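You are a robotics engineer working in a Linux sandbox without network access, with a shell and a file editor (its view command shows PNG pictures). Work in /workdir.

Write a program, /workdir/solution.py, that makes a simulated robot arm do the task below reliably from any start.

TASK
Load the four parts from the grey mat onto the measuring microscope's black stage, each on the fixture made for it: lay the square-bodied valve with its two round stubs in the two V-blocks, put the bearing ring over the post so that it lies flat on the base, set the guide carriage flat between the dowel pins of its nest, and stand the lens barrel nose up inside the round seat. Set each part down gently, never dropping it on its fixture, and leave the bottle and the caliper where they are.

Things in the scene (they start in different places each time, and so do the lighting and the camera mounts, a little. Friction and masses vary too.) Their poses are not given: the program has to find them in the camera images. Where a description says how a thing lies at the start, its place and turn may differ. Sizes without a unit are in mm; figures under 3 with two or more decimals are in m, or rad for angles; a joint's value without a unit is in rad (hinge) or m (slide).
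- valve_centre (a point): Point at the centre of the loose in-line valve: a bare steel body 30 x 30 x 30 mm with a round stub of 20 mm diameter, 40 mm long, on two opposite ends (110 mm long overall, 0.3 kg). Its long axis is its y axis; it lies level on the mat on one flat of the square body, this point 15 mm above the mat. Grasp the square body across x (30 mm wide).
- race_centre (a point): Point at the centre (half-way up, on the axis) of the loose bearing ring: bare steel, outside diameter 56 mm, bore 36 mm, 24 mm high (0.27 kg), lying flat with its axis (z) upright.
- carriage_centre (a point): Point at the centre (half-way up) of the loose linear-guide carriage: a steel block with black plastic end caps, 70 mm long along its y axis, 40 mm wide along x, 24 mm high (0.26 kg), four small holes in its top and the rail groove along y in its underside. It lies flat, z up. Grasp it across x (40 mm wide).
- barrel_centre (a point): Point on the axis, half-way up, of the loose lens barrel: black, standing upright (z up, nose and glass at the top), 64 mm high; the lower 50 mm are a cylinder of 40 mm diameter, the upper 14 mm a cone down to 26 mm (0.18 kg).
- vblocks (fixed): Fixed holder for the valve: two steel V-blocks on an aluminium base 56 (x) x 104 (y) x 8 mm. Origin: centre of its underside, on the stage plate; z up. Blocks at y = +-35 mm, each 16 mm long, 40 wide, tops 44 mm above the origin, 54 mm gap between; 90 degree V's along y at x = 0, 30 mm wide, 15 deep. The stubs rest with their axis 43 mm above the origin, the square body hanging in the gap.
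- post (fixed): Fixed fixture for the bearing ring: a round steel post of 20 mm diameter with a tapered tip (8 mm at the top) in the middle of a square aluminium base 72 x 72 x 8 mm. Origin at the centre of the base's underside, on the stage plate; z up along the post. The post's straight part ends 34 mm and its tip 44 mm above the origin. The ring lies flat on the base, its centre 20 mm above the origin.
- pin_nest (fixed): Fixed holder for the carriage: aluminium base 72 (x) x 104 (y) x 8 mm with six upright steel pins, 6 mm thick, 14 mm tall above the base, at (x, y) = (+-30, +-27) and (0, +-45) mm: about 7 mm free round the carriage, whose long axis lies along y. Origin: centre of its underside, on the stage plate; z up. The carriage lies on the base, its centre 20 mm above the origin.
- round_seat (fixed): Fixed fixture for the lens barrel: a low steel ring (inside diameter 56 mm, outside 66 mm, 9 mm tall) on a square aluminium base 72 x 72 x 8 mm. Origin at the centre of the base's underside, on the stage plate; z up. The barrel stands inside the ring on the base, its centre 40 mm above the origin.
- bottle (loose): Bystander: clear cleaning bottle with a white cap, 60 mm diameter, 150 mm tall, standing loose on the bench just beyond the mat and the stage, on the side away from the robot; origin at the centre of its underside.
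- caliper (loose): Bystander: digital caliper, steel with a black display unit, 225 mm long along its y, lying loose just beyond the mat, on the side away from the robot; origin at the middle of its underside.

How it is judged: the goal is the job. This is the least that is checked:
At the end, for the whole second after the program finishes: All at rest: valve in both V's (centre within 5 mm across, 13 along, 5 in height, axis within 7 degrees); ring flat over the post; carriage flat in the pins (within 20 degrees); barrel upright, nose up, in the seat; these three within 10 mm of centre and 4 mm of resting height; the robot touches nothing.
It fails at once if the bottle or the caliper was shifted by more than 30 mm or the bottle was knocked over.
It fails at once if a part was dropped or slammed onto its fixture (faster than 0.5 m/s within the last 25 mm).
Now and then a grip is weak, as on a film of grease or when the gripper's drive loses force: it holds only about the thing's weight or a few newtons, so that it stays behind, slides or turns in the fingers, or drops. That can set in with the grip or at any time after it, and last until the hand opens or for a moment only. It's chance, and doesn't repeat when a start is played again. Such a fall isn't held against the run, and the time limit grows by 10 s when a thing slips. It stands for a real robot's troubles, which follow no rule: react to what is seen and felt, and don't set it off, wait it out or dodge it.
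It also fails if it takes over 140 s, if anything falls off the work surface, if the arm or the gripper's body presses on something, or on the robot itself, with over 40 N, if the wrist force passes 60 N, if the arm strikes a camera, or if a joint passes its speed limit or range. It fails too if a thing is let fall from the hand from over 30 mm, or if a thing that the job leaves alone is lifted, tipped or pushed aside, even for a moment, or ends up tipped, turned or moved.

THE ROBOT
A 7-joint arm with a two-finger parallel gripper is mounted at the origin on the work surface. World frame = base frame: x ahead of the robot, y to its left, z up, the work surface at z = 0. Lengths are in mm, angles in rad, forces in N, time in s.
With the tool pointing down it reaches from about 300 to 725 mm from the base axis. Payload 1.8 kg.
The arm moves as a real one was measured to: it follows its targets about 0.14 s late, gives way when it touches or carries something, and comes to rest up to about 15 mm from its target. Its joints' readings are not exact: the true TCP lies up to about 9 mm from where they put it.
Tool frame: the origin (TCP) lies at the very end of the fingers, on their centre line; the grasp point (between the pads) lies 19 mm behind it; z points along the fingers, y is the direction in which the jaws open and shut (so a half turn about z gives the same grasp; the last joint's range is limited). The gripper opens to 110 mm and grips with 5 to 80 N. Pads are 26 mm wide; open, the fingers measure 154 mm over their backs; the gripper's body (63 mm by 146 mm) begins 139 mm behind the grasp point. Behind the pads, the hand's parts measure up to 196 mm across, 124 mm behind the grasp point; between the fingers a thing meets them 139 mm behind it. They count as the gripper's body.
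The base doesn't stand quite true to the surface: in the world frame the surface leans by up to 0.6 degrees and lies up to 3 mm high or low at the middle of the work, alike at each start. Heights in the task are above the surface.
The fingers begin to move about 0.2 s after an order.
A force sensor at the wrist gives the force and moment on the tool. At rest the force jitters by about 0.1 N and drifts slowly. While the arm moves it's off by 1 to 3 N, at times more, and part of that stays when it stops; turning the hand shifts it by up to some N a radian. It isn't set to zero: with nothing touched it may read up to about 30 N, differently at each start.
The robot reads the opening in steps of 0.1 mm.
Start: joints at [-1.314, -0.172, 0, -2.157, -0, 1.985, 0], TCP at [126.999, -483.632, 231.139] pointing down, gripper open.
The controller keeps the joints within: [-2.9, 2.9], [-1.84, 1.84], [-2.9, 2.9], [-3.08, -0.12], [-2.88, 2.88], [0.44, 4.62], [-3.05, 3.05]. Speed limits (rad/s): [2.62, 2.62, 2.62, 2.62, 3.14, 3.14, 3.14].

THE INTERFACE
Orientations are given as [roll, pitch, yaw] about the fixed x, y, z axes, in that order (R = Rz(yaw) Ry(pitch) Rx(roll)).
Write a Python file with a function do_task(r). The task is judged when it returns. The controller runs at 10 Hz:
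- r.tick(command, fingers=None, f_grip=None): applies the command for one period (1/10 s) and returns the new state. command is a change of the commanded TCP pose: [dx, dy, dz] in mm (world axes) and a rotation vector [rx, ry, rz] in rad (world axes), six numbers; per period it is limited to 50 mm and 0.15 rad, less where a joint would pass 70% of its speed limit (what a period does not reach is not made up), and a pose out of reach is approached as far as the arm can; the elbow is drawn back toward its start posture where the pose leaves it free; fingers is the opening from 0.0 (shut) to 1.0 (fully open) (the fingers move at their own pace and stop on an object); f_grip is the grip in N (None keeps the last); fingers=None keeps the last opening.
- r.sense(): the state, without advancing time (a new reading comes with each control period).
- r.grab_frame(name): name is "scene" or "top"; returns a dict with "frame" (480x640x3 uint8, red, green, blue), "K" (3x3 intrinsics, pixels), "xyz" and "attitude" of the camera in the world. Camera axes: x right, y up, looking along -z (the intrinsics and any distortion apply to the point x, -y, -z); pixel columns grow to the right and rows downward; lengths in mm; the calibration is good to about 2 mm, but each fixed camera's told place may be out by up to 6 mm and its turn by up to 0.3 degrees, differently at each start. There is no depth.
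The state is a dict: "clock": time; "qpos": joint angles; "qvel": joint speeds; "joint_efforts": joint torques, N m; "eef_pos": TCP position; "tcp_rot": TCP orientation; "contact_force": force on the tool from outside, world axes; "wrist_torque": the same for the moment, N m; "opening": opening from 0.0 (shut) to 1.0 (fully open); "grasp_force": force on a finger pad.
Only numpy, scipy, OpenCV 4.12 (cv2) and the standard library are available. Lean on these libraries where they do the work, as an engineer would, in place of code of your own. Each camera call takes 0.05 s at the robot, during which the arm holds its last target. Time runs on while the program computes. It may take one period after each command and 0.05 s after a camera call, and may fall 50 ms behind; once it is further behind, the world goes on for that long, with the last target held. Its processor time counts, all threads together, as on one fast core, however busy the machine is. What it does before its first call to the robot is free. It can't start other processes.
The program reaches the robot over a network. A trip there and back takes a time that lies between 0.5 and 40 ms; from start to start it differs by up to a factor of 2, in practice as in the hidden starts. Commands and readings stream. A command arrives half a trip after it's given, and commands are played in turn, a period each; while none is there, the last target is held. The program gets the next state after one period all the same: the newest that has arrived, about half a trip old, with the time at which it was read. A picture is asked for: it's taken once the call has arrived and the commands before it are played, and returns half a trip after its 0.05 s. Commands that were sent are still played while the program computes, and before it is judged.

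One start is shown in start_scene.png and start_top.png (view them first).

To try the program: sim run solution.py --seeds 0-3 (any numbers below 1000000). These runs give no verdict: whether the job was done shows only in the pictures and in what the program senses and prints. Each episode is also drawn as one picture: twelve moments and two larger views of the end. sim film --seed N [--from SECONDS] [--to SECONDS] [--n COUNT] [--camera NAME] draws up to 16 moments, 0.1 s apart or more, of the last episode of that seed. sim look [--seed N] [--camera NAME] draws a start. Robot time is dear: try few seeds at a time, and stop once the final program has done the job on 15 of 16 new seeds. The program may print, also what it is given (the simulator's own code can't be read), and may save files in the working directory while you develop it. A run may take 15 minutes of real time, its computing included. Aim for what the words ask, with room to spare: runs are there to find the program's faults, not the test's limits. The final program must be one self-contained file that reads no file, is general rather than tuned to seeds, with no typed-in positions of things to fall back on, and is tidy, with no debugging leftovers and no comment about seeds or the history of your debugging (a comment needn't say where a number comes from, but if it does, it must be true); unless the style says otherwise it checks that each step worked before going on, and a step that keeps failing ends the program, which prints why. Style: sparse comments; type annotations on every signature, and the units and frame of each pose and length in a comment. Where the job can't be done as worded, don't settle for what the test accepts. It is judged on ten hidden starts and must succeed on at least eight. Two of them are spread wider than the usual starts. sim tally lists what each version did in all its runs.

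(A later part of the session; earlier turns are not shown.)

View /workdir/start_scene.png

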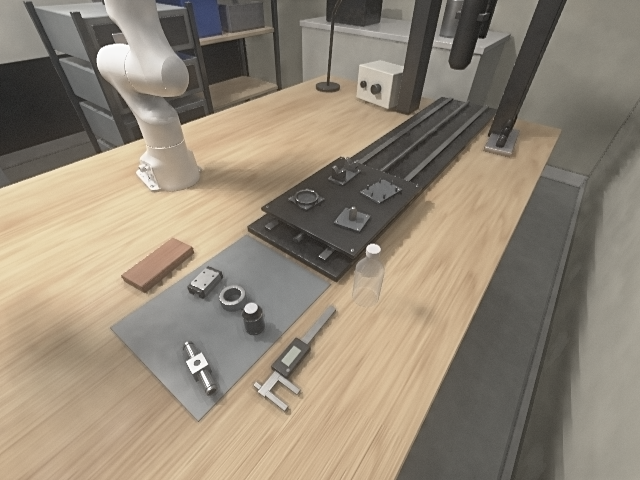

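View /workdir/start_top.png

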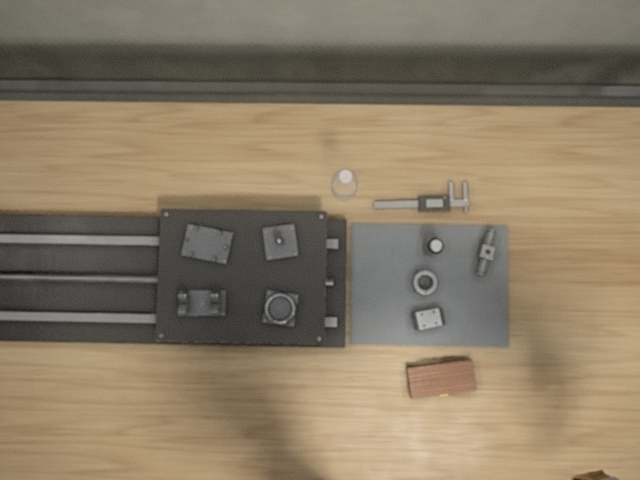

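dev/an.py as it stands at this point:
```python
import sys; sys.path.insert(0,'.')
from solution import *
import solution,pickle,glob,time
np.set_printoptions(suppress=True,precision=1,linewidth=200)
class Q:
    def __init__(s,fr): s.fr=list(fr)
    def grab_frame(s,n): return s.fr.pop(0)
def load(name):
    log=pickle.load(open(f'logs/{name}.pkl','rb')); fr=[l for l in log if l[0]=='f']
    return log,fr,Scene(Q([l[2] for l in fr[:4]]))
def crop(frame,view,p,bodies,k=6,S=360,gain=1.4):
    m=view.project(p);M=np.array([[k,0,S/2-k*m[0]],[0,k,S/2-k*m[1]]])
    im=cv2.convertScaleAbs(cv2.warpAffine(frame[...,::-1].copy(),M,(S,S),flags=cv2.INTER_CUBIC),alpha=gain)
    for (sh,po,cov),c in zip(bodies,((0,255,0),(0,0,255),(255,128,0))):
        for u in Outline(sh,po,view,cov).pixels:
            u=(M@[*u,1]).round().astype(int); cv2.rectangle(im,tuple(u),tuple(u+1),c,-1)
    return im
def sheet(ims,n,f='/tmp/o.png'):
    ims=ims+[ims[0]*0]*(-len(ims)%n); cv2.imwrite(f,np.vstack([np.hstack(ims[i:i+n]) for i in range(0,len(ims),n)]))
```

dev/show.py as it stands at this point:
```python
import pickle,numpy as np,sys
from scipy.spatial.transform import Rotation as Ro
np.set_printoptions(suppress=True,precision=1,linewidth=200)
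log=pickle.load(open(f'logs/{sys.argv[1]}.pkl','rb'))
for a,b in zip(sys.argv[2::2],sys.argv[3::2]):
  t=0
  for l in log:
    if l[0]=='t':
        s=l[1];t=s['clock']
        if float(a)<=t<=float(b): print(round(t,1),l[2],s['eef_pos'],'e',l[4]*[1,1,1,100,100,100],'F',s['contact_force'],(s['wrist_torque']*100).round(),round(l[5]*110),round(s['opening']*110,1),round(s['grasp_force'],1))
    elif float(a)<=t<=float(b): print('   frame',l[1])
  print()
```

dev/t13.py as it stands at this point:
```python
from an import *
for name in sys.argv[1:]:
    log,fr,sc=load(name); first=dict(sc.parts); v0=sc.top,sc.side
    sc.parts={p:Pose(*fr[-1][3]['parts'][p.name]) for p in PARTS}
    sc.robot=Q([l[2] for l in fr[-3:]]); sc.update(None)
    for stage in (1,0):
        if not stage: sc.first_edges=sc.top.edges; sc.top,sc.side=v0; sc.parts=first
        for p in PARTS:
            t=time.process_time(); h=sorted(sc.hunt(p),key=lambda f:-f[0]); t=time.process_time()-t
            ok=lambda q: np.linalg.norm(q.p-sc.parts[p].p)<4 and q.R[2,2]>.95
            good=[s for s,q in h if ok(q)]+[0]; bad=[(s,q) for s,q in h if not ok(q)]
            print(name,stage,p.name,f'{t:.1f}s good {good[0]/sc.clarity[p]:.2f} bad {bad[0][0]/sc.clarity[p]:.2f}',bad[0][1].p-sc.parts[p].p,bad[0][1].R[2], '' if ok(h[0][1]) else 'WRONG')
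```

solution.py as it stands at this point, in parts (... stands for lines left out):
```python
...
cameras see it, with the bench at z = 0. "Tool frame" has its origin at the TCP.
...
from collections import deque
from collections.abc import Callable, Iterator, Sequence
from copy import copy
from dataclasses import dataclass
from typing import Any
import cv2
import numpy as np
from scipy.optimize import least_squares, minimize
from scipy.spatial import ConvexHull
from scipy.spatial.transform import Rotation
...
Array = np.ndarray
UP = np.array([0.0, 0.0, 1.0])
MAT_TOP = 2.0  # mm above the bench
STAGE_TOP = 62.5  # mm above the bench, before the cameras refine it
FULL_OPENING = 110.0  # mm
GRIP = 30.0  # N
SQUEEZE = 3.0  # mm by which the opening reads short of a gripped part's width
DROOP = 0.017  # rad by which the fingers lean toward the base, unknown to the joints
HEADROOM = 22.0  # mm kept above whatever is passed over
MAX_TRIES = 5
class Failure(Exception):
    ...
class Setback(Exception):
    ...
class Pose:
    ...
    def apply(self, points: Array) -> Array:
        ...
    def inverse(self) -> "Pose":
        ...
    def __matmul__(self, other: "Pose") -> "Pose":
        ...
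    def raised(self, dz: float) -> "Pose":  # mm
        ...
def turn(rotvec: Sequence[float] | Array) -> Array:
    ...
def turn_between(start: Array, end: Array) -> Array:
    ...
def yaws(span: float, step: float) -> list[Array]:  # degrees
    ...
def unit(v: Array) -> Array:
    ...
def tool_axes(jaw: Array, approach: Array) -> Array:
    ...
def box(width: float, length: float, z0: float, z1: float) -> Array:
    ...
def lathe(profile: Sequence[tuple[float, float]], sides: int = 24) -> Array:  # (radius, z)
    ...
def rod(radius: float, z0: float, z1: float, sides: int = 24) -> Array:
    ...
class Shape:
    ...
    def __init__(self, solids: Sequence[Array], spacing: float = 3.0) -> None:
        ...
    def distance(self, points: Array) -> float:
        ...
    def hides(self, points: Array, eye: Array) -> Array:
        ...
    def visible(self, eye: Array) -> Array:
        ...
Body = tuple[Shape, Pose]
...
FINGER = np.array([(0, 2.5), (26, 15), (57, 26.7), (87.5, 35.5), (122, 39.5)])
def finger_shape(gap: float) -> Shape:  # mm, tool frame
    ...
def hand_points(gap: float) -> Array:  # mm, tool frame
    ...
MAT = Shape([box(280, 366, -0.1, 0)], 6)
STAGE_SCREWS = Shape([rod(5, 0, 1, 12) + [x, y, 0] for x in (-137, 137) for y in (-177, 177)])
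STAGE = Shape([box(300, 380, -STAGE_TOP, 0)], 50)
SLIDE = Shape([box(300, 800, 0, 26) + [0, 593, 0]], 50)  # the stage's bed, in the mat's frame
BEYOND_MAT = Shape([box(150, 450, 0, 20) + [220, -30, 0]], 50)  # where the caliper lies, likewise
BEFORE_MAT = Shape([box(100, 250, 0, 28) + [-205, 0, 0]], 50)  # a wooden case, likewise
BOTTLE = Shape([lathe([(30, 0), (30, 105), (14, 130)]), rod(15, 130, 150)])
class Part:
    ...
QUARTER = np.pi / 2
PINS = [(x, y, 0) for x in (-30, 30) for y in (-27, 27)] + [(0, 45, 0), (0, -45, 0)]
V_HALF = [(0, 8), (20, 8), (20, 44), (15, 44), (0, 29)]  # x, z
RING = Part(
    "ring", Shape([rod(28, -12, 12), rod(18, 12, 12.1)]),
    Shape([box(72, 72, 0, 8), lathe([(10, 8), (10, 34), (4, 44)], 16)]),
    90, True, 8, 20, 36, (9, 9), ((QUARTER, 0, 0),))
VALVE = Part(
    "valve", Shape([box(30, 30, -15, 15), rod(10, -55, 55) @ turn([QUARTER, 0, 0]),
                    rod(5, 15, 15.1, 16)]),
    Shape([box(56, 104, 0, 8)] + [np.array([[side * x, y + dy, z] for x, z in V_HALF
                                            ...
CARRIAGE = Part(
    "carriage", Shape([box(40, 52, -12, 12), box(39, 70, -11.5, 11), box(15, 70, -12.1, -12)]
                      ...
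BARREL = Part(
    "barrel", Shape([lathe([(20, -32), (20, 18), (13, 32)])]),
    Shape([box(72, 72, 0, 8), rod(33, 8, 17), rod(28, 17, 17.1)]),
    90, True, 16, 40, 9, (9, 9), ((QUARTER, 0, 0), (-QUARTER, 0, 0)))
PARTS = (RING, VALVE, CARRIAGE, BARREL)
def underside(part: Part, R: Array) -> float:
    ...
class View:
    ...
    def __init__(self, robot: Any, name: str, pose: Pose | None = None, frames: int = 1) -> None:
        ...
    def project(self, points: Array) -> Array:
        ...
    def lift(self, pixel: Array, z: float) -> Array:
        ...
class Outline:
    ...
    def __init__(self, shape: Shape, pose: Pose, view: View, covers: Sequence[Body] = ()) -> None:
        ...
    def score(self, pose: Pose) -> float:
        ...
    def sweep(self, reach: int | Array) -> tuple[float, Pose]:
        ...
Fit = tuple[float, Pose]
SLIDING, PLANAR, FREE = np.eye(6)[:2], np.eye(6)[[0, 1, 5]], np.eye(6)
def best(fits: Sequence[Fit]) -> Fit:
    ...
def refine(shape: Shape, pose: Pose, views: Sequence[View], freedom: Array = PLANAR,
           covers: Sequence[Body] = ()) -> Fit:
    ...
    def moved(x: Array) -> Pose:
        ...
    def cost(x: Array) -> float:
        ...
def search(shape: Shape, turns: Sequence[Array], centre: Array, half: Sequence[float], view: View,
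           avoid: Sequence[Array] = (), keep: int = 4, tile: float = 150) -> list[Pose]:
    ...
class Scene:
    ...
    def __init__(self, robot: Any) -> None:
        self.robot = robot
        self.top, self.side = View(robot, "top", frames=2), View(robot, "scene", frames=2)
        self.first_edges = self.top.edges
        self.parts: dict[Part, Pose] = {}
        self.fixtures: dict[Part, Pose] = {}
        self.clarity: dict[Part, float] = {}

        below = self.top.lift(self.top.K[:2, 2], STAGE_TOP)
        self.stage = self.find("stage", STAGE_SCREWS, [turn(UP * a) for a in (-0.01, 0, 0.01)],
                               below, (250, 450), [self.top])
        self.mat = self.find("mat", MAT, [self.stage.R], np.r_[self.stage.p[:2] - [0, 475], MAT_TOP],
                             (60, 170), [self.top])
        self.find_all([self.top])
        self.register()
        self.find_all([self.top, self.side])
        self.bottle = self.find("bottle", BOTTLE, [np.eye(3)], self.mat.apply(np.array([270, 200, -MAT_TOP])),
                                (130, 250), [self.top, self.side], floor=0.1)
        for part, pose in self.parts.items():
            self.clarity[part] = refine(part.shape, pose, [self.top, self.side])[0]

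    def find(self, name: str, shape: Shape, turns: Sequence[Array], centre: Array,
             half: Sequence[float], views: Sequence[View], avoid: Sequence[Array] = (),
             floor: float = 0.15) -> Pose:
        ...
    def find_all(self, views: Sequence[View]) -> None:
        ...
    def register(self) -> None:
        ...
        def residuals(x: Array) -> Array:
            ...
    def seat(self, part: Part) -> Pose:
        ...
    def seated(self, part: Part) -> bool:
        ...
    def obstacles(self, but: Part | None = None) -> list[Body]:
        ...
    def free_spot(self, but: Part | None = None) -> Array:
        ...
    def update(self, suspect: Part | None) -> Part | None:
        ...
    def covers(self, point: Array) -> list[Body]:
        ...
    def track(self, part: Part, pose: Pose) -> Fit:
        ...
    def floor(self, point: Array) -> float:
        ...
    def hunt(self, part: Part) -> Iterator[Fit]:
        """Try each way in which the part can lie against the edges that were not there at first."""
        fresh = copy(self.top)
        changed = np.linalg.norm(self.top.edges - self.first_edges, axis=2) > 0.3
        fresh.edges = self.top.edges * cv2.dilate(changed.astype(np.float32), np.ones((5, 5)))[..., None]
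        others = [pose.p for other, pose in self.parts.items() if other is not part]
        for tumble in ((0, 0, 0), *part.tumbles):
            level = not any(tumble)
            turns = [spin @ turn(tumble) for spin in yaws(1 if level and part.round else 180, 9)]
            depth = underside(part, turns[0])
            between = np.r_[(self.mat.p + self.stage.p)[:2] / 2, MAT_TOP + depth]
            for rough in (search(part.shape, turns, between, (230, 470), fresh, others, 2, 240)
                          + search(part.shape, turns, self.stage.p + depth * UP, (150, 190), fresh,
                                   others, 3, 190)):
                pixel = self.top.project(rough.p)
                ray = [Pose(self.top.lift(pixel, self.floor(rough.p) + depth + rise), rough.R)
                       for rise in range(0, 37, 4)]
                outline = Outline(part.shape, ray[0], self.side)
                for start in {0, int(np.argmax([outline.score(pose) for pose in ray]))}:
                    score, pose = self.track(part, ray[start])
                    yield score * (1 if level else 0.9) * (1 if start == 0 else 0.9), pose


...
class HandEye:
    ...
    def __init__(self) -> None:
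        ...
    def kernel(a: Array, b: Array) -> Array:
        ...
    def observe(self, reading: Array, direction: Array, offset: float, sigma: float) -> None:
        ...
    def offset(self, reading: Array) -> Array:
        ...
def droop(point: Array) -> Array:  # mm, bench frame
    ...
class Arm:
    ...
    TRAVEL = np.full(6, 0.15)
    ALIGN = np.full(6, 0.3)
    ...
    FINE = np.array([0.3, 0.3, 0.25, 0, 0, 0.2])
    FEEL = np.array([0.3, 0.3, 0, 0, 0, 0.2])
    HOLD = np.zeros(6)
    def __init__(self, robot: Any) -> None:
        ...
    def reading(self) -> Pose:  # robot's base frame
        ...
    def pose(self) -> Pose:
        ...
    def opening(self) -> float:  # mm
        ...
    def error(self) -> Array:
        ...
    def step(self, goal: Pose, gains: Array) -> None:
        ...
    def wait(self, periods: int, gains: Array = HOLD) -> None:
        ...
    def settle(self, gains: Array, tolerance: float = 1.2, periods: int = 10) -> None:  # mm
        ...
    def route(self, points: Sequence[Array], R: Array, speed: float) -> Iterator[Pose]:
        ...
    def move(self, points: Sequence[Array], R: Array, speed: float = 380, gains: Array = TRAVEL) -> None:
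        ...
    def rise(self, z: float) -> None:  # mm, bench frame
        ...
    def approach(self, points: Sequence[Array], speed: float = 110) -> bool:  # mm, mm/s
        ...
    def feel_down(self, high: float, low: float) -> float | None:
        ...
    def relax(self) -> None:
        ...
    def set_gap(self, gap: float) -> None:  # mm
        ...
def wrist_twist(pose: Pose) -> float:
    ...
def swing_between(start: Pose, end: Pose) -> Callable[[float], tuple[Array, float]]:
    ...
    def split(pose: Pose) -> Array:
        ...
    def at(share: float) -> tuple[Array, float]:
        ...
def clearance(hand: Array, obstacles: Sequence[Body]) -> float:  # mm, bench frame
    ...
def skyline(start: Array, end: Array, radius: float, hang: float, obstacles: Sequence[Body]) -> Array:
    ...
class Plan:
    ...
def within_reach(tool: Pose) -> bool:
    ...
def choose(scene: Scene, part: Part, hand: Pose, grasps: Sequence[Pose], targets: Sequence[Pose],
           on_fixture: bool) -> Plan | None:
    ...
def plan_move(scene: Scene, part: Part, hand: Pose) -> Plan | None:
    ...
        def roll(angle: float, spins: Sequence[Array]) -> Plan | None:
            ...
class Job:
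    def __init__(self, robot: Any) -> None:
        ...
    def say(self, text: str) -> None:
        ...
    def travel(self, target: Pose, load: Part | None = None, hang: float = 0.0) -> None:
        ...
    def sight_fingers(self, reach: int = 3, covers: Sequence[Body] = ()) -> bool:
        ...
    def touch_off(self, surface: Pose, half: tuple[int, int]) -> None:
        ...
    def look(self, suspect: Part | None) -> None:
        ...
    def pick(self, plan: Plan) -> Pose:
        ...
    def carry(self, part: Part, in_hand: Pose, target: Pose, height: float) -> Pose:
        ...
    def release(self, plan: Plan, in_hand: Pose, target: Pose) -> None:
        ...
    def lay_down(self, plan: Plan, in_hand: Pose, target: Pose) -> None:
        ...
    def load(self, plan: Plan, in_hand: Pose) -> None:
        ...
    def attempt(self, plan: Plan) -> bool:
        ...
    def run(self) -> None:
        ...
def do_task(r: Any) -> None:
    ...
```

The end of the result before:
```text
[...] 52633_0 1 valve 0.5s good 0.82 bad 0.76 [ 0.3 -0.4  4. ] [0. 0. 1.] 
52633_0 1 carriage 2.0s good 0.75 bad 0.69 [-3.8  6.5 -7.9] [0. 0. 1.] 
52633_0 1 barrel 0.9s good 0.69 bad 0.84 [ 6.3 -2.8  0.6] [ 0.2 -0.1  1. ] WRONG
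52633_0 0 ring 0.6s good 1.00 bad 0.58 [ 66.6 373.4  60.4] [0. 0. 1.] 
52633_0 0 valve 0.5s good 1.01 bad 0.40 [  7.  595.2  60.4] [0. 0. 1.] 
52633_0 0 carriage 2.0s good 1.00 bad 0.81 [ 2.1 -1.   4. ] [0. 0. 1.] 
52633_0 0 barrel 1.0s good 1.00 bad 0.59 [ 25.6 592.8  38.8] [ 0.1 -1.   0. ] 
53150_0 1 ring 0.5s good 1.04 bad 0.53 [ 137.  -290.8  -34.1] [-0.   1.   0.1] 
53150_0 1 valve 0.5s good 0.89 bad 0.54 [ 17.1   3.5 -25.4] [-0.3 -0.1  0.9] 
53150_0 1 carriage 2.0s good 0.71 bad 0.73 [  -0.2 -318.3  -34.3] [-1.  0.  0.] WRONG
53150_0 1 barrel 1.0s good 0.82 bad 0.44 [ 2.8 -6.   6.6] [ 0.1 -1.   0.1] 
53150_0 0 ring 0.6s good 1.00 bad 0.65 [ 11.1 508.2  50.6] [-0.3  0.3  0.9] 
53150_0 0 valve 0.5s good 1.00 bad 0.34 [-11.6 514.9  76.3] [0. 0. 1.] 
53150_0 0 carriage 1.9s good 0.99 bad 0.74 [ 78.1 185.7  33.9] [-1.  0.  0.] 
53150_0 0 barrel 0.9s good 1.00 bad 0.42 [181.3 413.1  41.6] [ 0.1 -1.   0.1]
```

```bash
cd /workdir; python3 - <<'E'
s=open('solution.py').read()
def rep(a,b,n=1):
    global s
    assert s.count(a)>=1,a
    s=s.replace(a,b)
rep("        self.first_edges = self.top.edges\n","        self.first_views = self.top, self.side\n")
rep("self.top.edges - self.first_edges","self.top.edges - self.first_views[0].edges")
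rep('''                    yield score * (1 if level else 0.9) * (1 if start == 0 else 0.9), pose
''','''                    before = np.mean([Outline(part.shape, pose, view).score(pose) for view in self.first_views])
                    likely = (1 if level else 0.92) * (1 if start == 0 else 0.88)
                    yield likely * (score - 0.5 * max(before - 0.08, 0)), pose
''')
open('solution.py','w').write(s)
E
sed -i 's/sc.first_edges=sc.top.edges/sc.first_views=sc.top,sc.side/' dev/t13.py
for n in 53150_0 49123_0 52633_0 50470_0; do OMP_NUM_THREADS=1 python3 dev/t13.py $n > /tmp/r_$n.log & done; wait; cat /tmp/r_*_0.log | cut -c1-100 | grep -E "carriage|WRONG|barrel"
cat > dev/hook_drop.py <<'E'

def hook(job):
    # dev only: open the fingers for a moment when the carried part passes a given y
    key=int(job.scene.top.pose.p[1]*1000)%1000
    todo=dict(SCRIPTS[0] if len(SCRIPTS)==1 else SCRIPTS[int(job.scene.stage.p[1])%len(SCRIPTS)])
    rec=job.robot; tick=rec.tick; pick=job.pick; cur={}
    def pick2(plan):
        cur.clear(); r=pick(plan)
        if plan.on_fixture: cur.update(name=plan.part.name,y0=job.arm.goal.p[1],y1=plan.target.p[1],w=plan.width)
        return r
    job.pick=pick2
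    def tick2(c,fingers=None,f_grip=None):
        if cur and job.arm.held and cur['name'] in todo:
            if (job.arm.pose().p[1]-cur['y0'])/(cur['y1']-cur['y0'])>todo[cur['name']]:
                del todo[cur['name']]; cur['n']=3; print('  INJECT',cur['name'],job.arm.pose().p.round())
        if cur.get('n',0)>0: cur['n']-=1; fingers=(cur['w']+4)/110
        return tick(c,fingers=fingers,f_grip=f_grip)
    rec.tick=tick2
    up=job.scene.update
    def up2(s):
        r=up(s)
        if s: q=job.scene.parts[s]; print('  found',s.name,q.p.round(),q.R[:,2].round(2),round(job.scene.track(s,q)[0]/job.scene.clarity[s],2),r and r.name)
        return r
    job.scene.update=up2
E
(cat solution.py; echo 'SCRIPTS=[dict(barrel=.12,carriage=.55)]'; cat dev/hook_drop.py dev/rec.py) > dev/run.py; sim run dev/run.py --seeds 10-11
```

```text
49123_0 1 carriage 2.1s good 0.85 bad 0.66 [-0.1  1.1 -3.9] [0. 0. 1.] 
49123_0 1 barrel 1.0s good 0.80 bad 0.59 [ -79.1 -220.3  -70.6] [-0.1 -1.   0. ] 
49123_0 0 carriage 2.1s good 0.97 bad 0.58 [-0.1 -0.2  0. ] [-0.  0. -1.] 
49123_0 0 barrel 0.9s good 1.00 bad 0.50 [-169.2  686.1   34.8] [ 0.2 -1.   0.1] 
50470_0 1 carriage 2.1s good 0.78 bad 0.84 [-0.2  1.3 -4.3] [0.  0.1 1. ] WRONG
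50470_0 1 barrel 1.0s good 0.00 bad 0.80 [-0.1  1.1 -8. ] [0. 0. 1.] WRONG
50470_0 0 carriage 2.0s good 1.00 bad 0.59 [0.3 0.3 0. ] [-0.  0. -1.] 
50470_0 0 barrel 1.0s good 1.00 bad 0.52 [-21.8 637.1  36.8] [ 0.2 -1.   0.1] 
52633_0 1 carriage 2.1s good 0.73 bad 0.69 [-3.8  6.5 -7.9] [0. 0. 1.] 
52633_0 1 barrel 1.0s good 0.62 bad 0.79 [ 6.  -2.6  0.7] [ 0.2 -0.1  1. ] WRONG
52633_0 0 carriage 2.1s good 1.00 bad 0.80 [ 2.1 -1.   4. ] [0. 0. 1.] 
52633_0 0 barrel 1.0s good 1.00 bad 0.54 [ 29.5 595.7  38.1] [0.2 1.  0.2] 
53150_0 1 carriage 2.1s good 0.69 bad 0.68 [ 0.2 -1.4  4.1] [0. 0. 1.] 
53150_0 1 barrel 1.0s good 0.77 bad 0.33 [  0.2   1.5 -16.1] [0.3 0.9 0.2] 
53150_0 0 carriage 2.0s good 0.99 bad 0.57 [-0.  -0.1  0. ] [-0.  0. -1.] 
53150_0 0 barrel 1.0s good 1.00 bad 0.40 [181.3 413.1  41.6] [ 0.1 -1.   0.1] 
seed 10: ran (97.74 s, 7.83 s of it while the program computed)
  peaks (forces smoothed over 0.04 s; joint_speed as a share of its limit): {'wrist_N': 9.43, 'joint_speed': 0.46}
  printed:
      29.7 s  ring: seated, 2.4 mm off centre
      INJECT barrel [ 608. -104.   80.]
      35.8 s  barrel: it slipped out of the fingers
      found barrel [577.  12.  54.] [-0.06  0.05  1.  ] 0.75 None
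      52.0 s  valve: seated, 1.5 mm off centre
      57.6 s  carriage: it slipped out of the fingers
      found carriage [ 551. -360.   14.] [0. 0. 1.] 0.99 None
      INJECT carriage [494. -58. 102.]
      67.3 s  carriage: it slipped out of the fingers
      found carriage [465.  16.  32.] [ 0.04 -0.01  1.  ] 0.88 None
      85.1 s  barrel: seated, 1.9 mm off centre
      96.1 s  carriage: seated, 2.1 mm off centre
      96.1 s  all four parts are seated
    log 53111_0
seed 11: ran (143.82 s, 19.95 s of it while the program computed)
  peaks (forces smoothed over 0.04 s; joint_speed as a share of its limit): {'wrist_N': 16.05, 'joint_speed': 0.55}
  printed:
      INJECT barrel [ 441. -154.   86.]
      21.5 s  barrel: it slipped out of the fingers
      found barrel [ 452. -120.   22.] [ 0.15 -0.99  0.  ] 0.77 None
      39.9 s  ring: seated, 1.8 mm off centre
      52.2 s  valve: seated, 1.1 mm off centre
      57.8 s  carriage: it slipped out of the fingers
      found carriage [ 542. -284.   14.] [0. 0. 1.] 0.98 None
      INJECT carriage [557.  78. 125.]
      67.2 s  carriage: it slipped out of the fingers
      found carriage [502.  45.  42.] [-0.99 -0.13  0.05] 0.59 None
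      78.1 s  barrel: it has fallen over; turning it on the mat
      found barrel [ 529. -230.   34.] [0. 0. 1.] 1.01 None
     102.5 s  barrel: seated, 3.3 mm off centre
     108.3 s  carriage: the fingers met something on the way down
      found carriage [491.  46.  40.] [ 0. -0. -1.] 0.59 None
     115.6 s  carriage: the fingers met something on the way down
      found carriage [490.  45.  33.] [0.21 0.03 0.98] 0.58 None
     137.2 s  carriage: it did not go down to its seat, so it is back on the mat
      found carriage [ 526. -228.   14.] [0. 0. 1.] 0.65 None
    Stopped the carriage is not seated after 5 tries
    log 50127_0
seed 10 drawn, picture: /workdir/pics/film_33_10.png
seed 11 drawn, picture: /workdir/pics/film_33_11.png
2 run
```

View /workdir/pics/film_33_11.png

```bash
cd /workdir; cat > dev/looks.py <<'E'
from an import *
name,pn=sys.argv[1:3]; P=[p for p in PARTS if p.name==pn][0]; ts=[float(t) for t in sys.argv[3:]]
log,fr,sc=load(name); a=[];b=[]
for i,l in enumerate(fr):
    if i>4 and l[1]=='scene' and fr[i-1][1]=='top':
        t=l[3]['state']['clock']
        if any(0<t-x<4.5 for x in ts):
            q=Pose(*fr[min(i+1,len(fr)-1)][3]['parts'][pn])
            a.append(crop(fr[i-1][2]['frame'],sc.top,q.p,[(P.shape,q,[])],5,400)); b.append(crop(l[2]['frame'],sc.side,q.p,[(P.shape,q,[])],5,400))
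sheet(a+b,len(a))
E
python3 dev/looks.py 50127_0 carriage 67.2 108.3 115.6 137.2; python3 dev/show.py 50127_0 56.8 58 | cut -c 1-140;  python3 dev/show.py 53111_0 56.6 57.8 | cut -c 1-140
```

View /tmp/o.png

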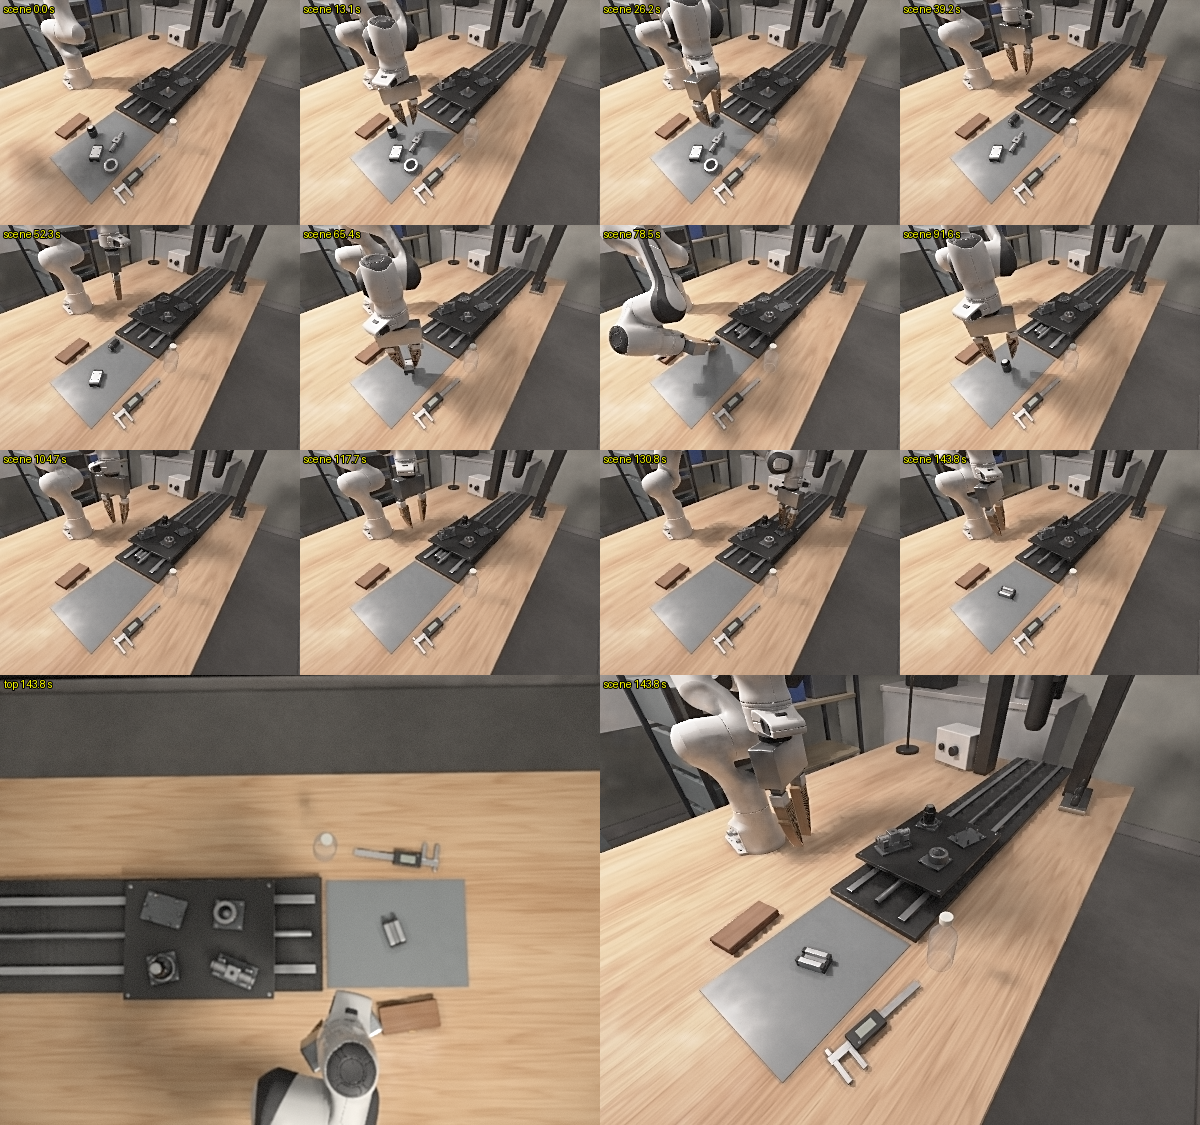

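```text
56.8 [ 532.9 -290.2    6.1] [ 543.4 -287.4   12. ] e [-1.1 -0.8  0.8 -1.1 -1.2  0.3] F [-3.7  2.  -2.2] [2. 1. 0.] 0 47.3 0.0
56.9 [ 532.9 -290.2    6.1] [ 543.5 -287.2   11.9] e [-1.2 -1.   0.8 -1.2 -1.2  0.4] F [-4.   1.5 -2.3] [-17.  16.  -0.] 0 37.5 30.0
57.0 [ 532.9 -290.2    6.1] [ 543.5 -287.2   11.9] e [-1.4 -1.1  0.9 -1.3 -1.1  0.4] F [-3.8  2.3 -0.6] [-2. 23.  0.] 0 37.5 30.0
57.1 [ 534.3 -289.     8.6] [ 543.6 -287.2   11.8] e [-1.4 -1.1  0.9 -1.4 -1.   0.5] F [-4.   1.3 -1.9] [-17.  15.   0.] 0 39.4 5.3
57.2 [ 534.3 -289.    16.2] [ 544.  -286.9   12. ] e [-1.4 -1.2  0.9 -1.5 -1.   0.6] F [-4.   1.9 -3.4] [-7. 15. -1.] 0 39.4 5.0
57.3 [ 534.3 -289.    23.8] [ 545.4 -286.4   13.5] e [-0.5 -0.3  3.3 -1.6 -0.9  0.7] F [-3.4  1.4 -3.7] [-2. 16. -0.] 0 39.4 4.9
57.4 [ 534.3 -289.    27.2] [ 547.7 -286.4   17.9] e [-1.9 -0.8  9.4 -1.5 -0.6  0.7] F [-3.5  2.3 -4. ] [-4. 14. -0.] 0 39.3 4.9
57.5 [ 534.4 -287.    27.9] [ 549.3 -286.1   23.8] e [-4.2 -0.8 12.5 -1.4  0.   0.7] F [-3.9  2.  -2.8] [-5. 16.  0.] 0 38.9 4.9
57.6 [ 534.9 -281.1   30.1] [ 550.4 -285.6   29.1] e [-5.8 -1.  10.1 -1.3  0.5  0.7] F [-3.9  2.3 -3.2] [-11.  18.  -0.] 0 38.0 4.9
57.7 [ 535.7 -271.5   33.6] [ 551.6 -283.4   33.3] e [-6.7  0.5  5.6 -1.1  0.8  0.9] F [-4.4  2.4 -1.7] [-5.  7. -1.] 0 23.9 0.7
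57.8 [ 536.7 -258.6   38.4] [ 553.8 -277.1   37.6] e [-7.5  4.2  3.6 -0.8  0.7  1.9] F [-4.3  1.6 -2.5] [-7.  6. -0.] 0 2.9 0.0
57.9 [ 536.7 -258.6   38.4] [ 555.6 -266.7   41.4] e [-8.9  7.6  2.8 -0.6  0.8  3.5] F [-2.9  2.9 -2.4] [12.  2.  0.] 64 0.5 0.0
58.0 [ 536.7 -258.6   38.4] [ 556.  -258.8   44.2] e [-9.6 10.1  3.8 -0.7  0.7  5.5] F [-2.6  2.9 -3.4] [17.  4. -0.] 64 0.5 0.0

56.6 [ 542.4 -366.5    6.1] [ 546.4 -370.6    9.9] e [-0.3  0.5  2.2 -2.8  0.2 -0.2] F [1.5 7.8 4.5] [-17.  24. -29.] 0 48.4 0.0
56.7 [ 542.4 -366.5    6.1] [ 546.4 -370.9    9.9] e [ 0.   1.   2.3 -2.7  0.2 -0.3] F [1.5 7.8 5.3] [-21.  32. -30.] 0 37.9 30.0
56.8 [ 542.4 -366.5    6.1] [ 546.4 -370.9   10. ] e [-0.   1.2  2.3 -2.7  0.2 -0.6] F [1.4 8.1 4.9] [-19.  26. -29.] 0 37.9 30.0
56.9 [ 542.4 -367.8    7.3] [ 546.4 -370.9   10. ] e [-0.   1.2  2.3 -2.7  0.2 -0.7] F [1.4 8.1 4.7] [-13.  29. -30.] 0 39.1 8.5
57.0 [ 542.4 -367.8   14.9] [ 546.5 -371.1   10.2] e [-0.   1.3  2.2 -2.8  0.2 -0.8] F [1.7 8.3 3.4] [ -4.  27. -29.] 0 39.1 8.3
57.1 [ 542.4 -367.8   22.4] [ 547.1 -372.    12.3] e [-0.1  0.2  3.2 -2.8  0.2 -1. ] F [1.5 8.  3.3] [ -9.  37. -29.] 0 39.1 8.3
57.2 [ 542.4 -367.8   25.9] [ 548.2 -373.5   17.6] e [-0.7  1.1  8.7 -2.5  0.4 -1.3] F [0.8 7.8 3.1] [-17.  35. -29.] 0 38.9 8.3
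57.3 [ 541.8 -364.8   26.5] [ 549.  -374.4   24.3] e [-1.8  2.6 11.  -1.9  0.7 -1.8] F [1.6 7.4 3. ] [-20.  39. -28.] 0 38.3 8.3
57.4 [ 540.2 -356.    28.1] [ 550.1 -374.2   29.9] e [-2.6  3.5  7.7 -1.4  0.9 -2. ] F [1.5 6.5 4.5] [-28.  38. -29.] 0 37.1 8.2
57.5 [ 537.7 -342.1   30.7] [ 550.8 -371.6   34. ] e [-4.3  6.3  2.7 -1.   1.  -1.9] F [2.8 6.7 5.9] [-31.  27. -28.] 0 12.6 0.0
57.6 [ 534.3 -323.6   34.2] [ 550.  -361.9   36.8] e [-6.6 12.6  0.3 -0.6  1.1 -1.7] F [2.6 5.9 4.7] [-26.  19. -28.] 0 1.5 0.0
57.7 [ 534.3 -323.6   34.2] [ 547.2 -346.3   38.6] e [-8.3 16.7  0.1 -1.   0.9 -1.4] F [1.4 8.7 6.2] [ -7.  24. -28.] 64 0.5 0.0
```

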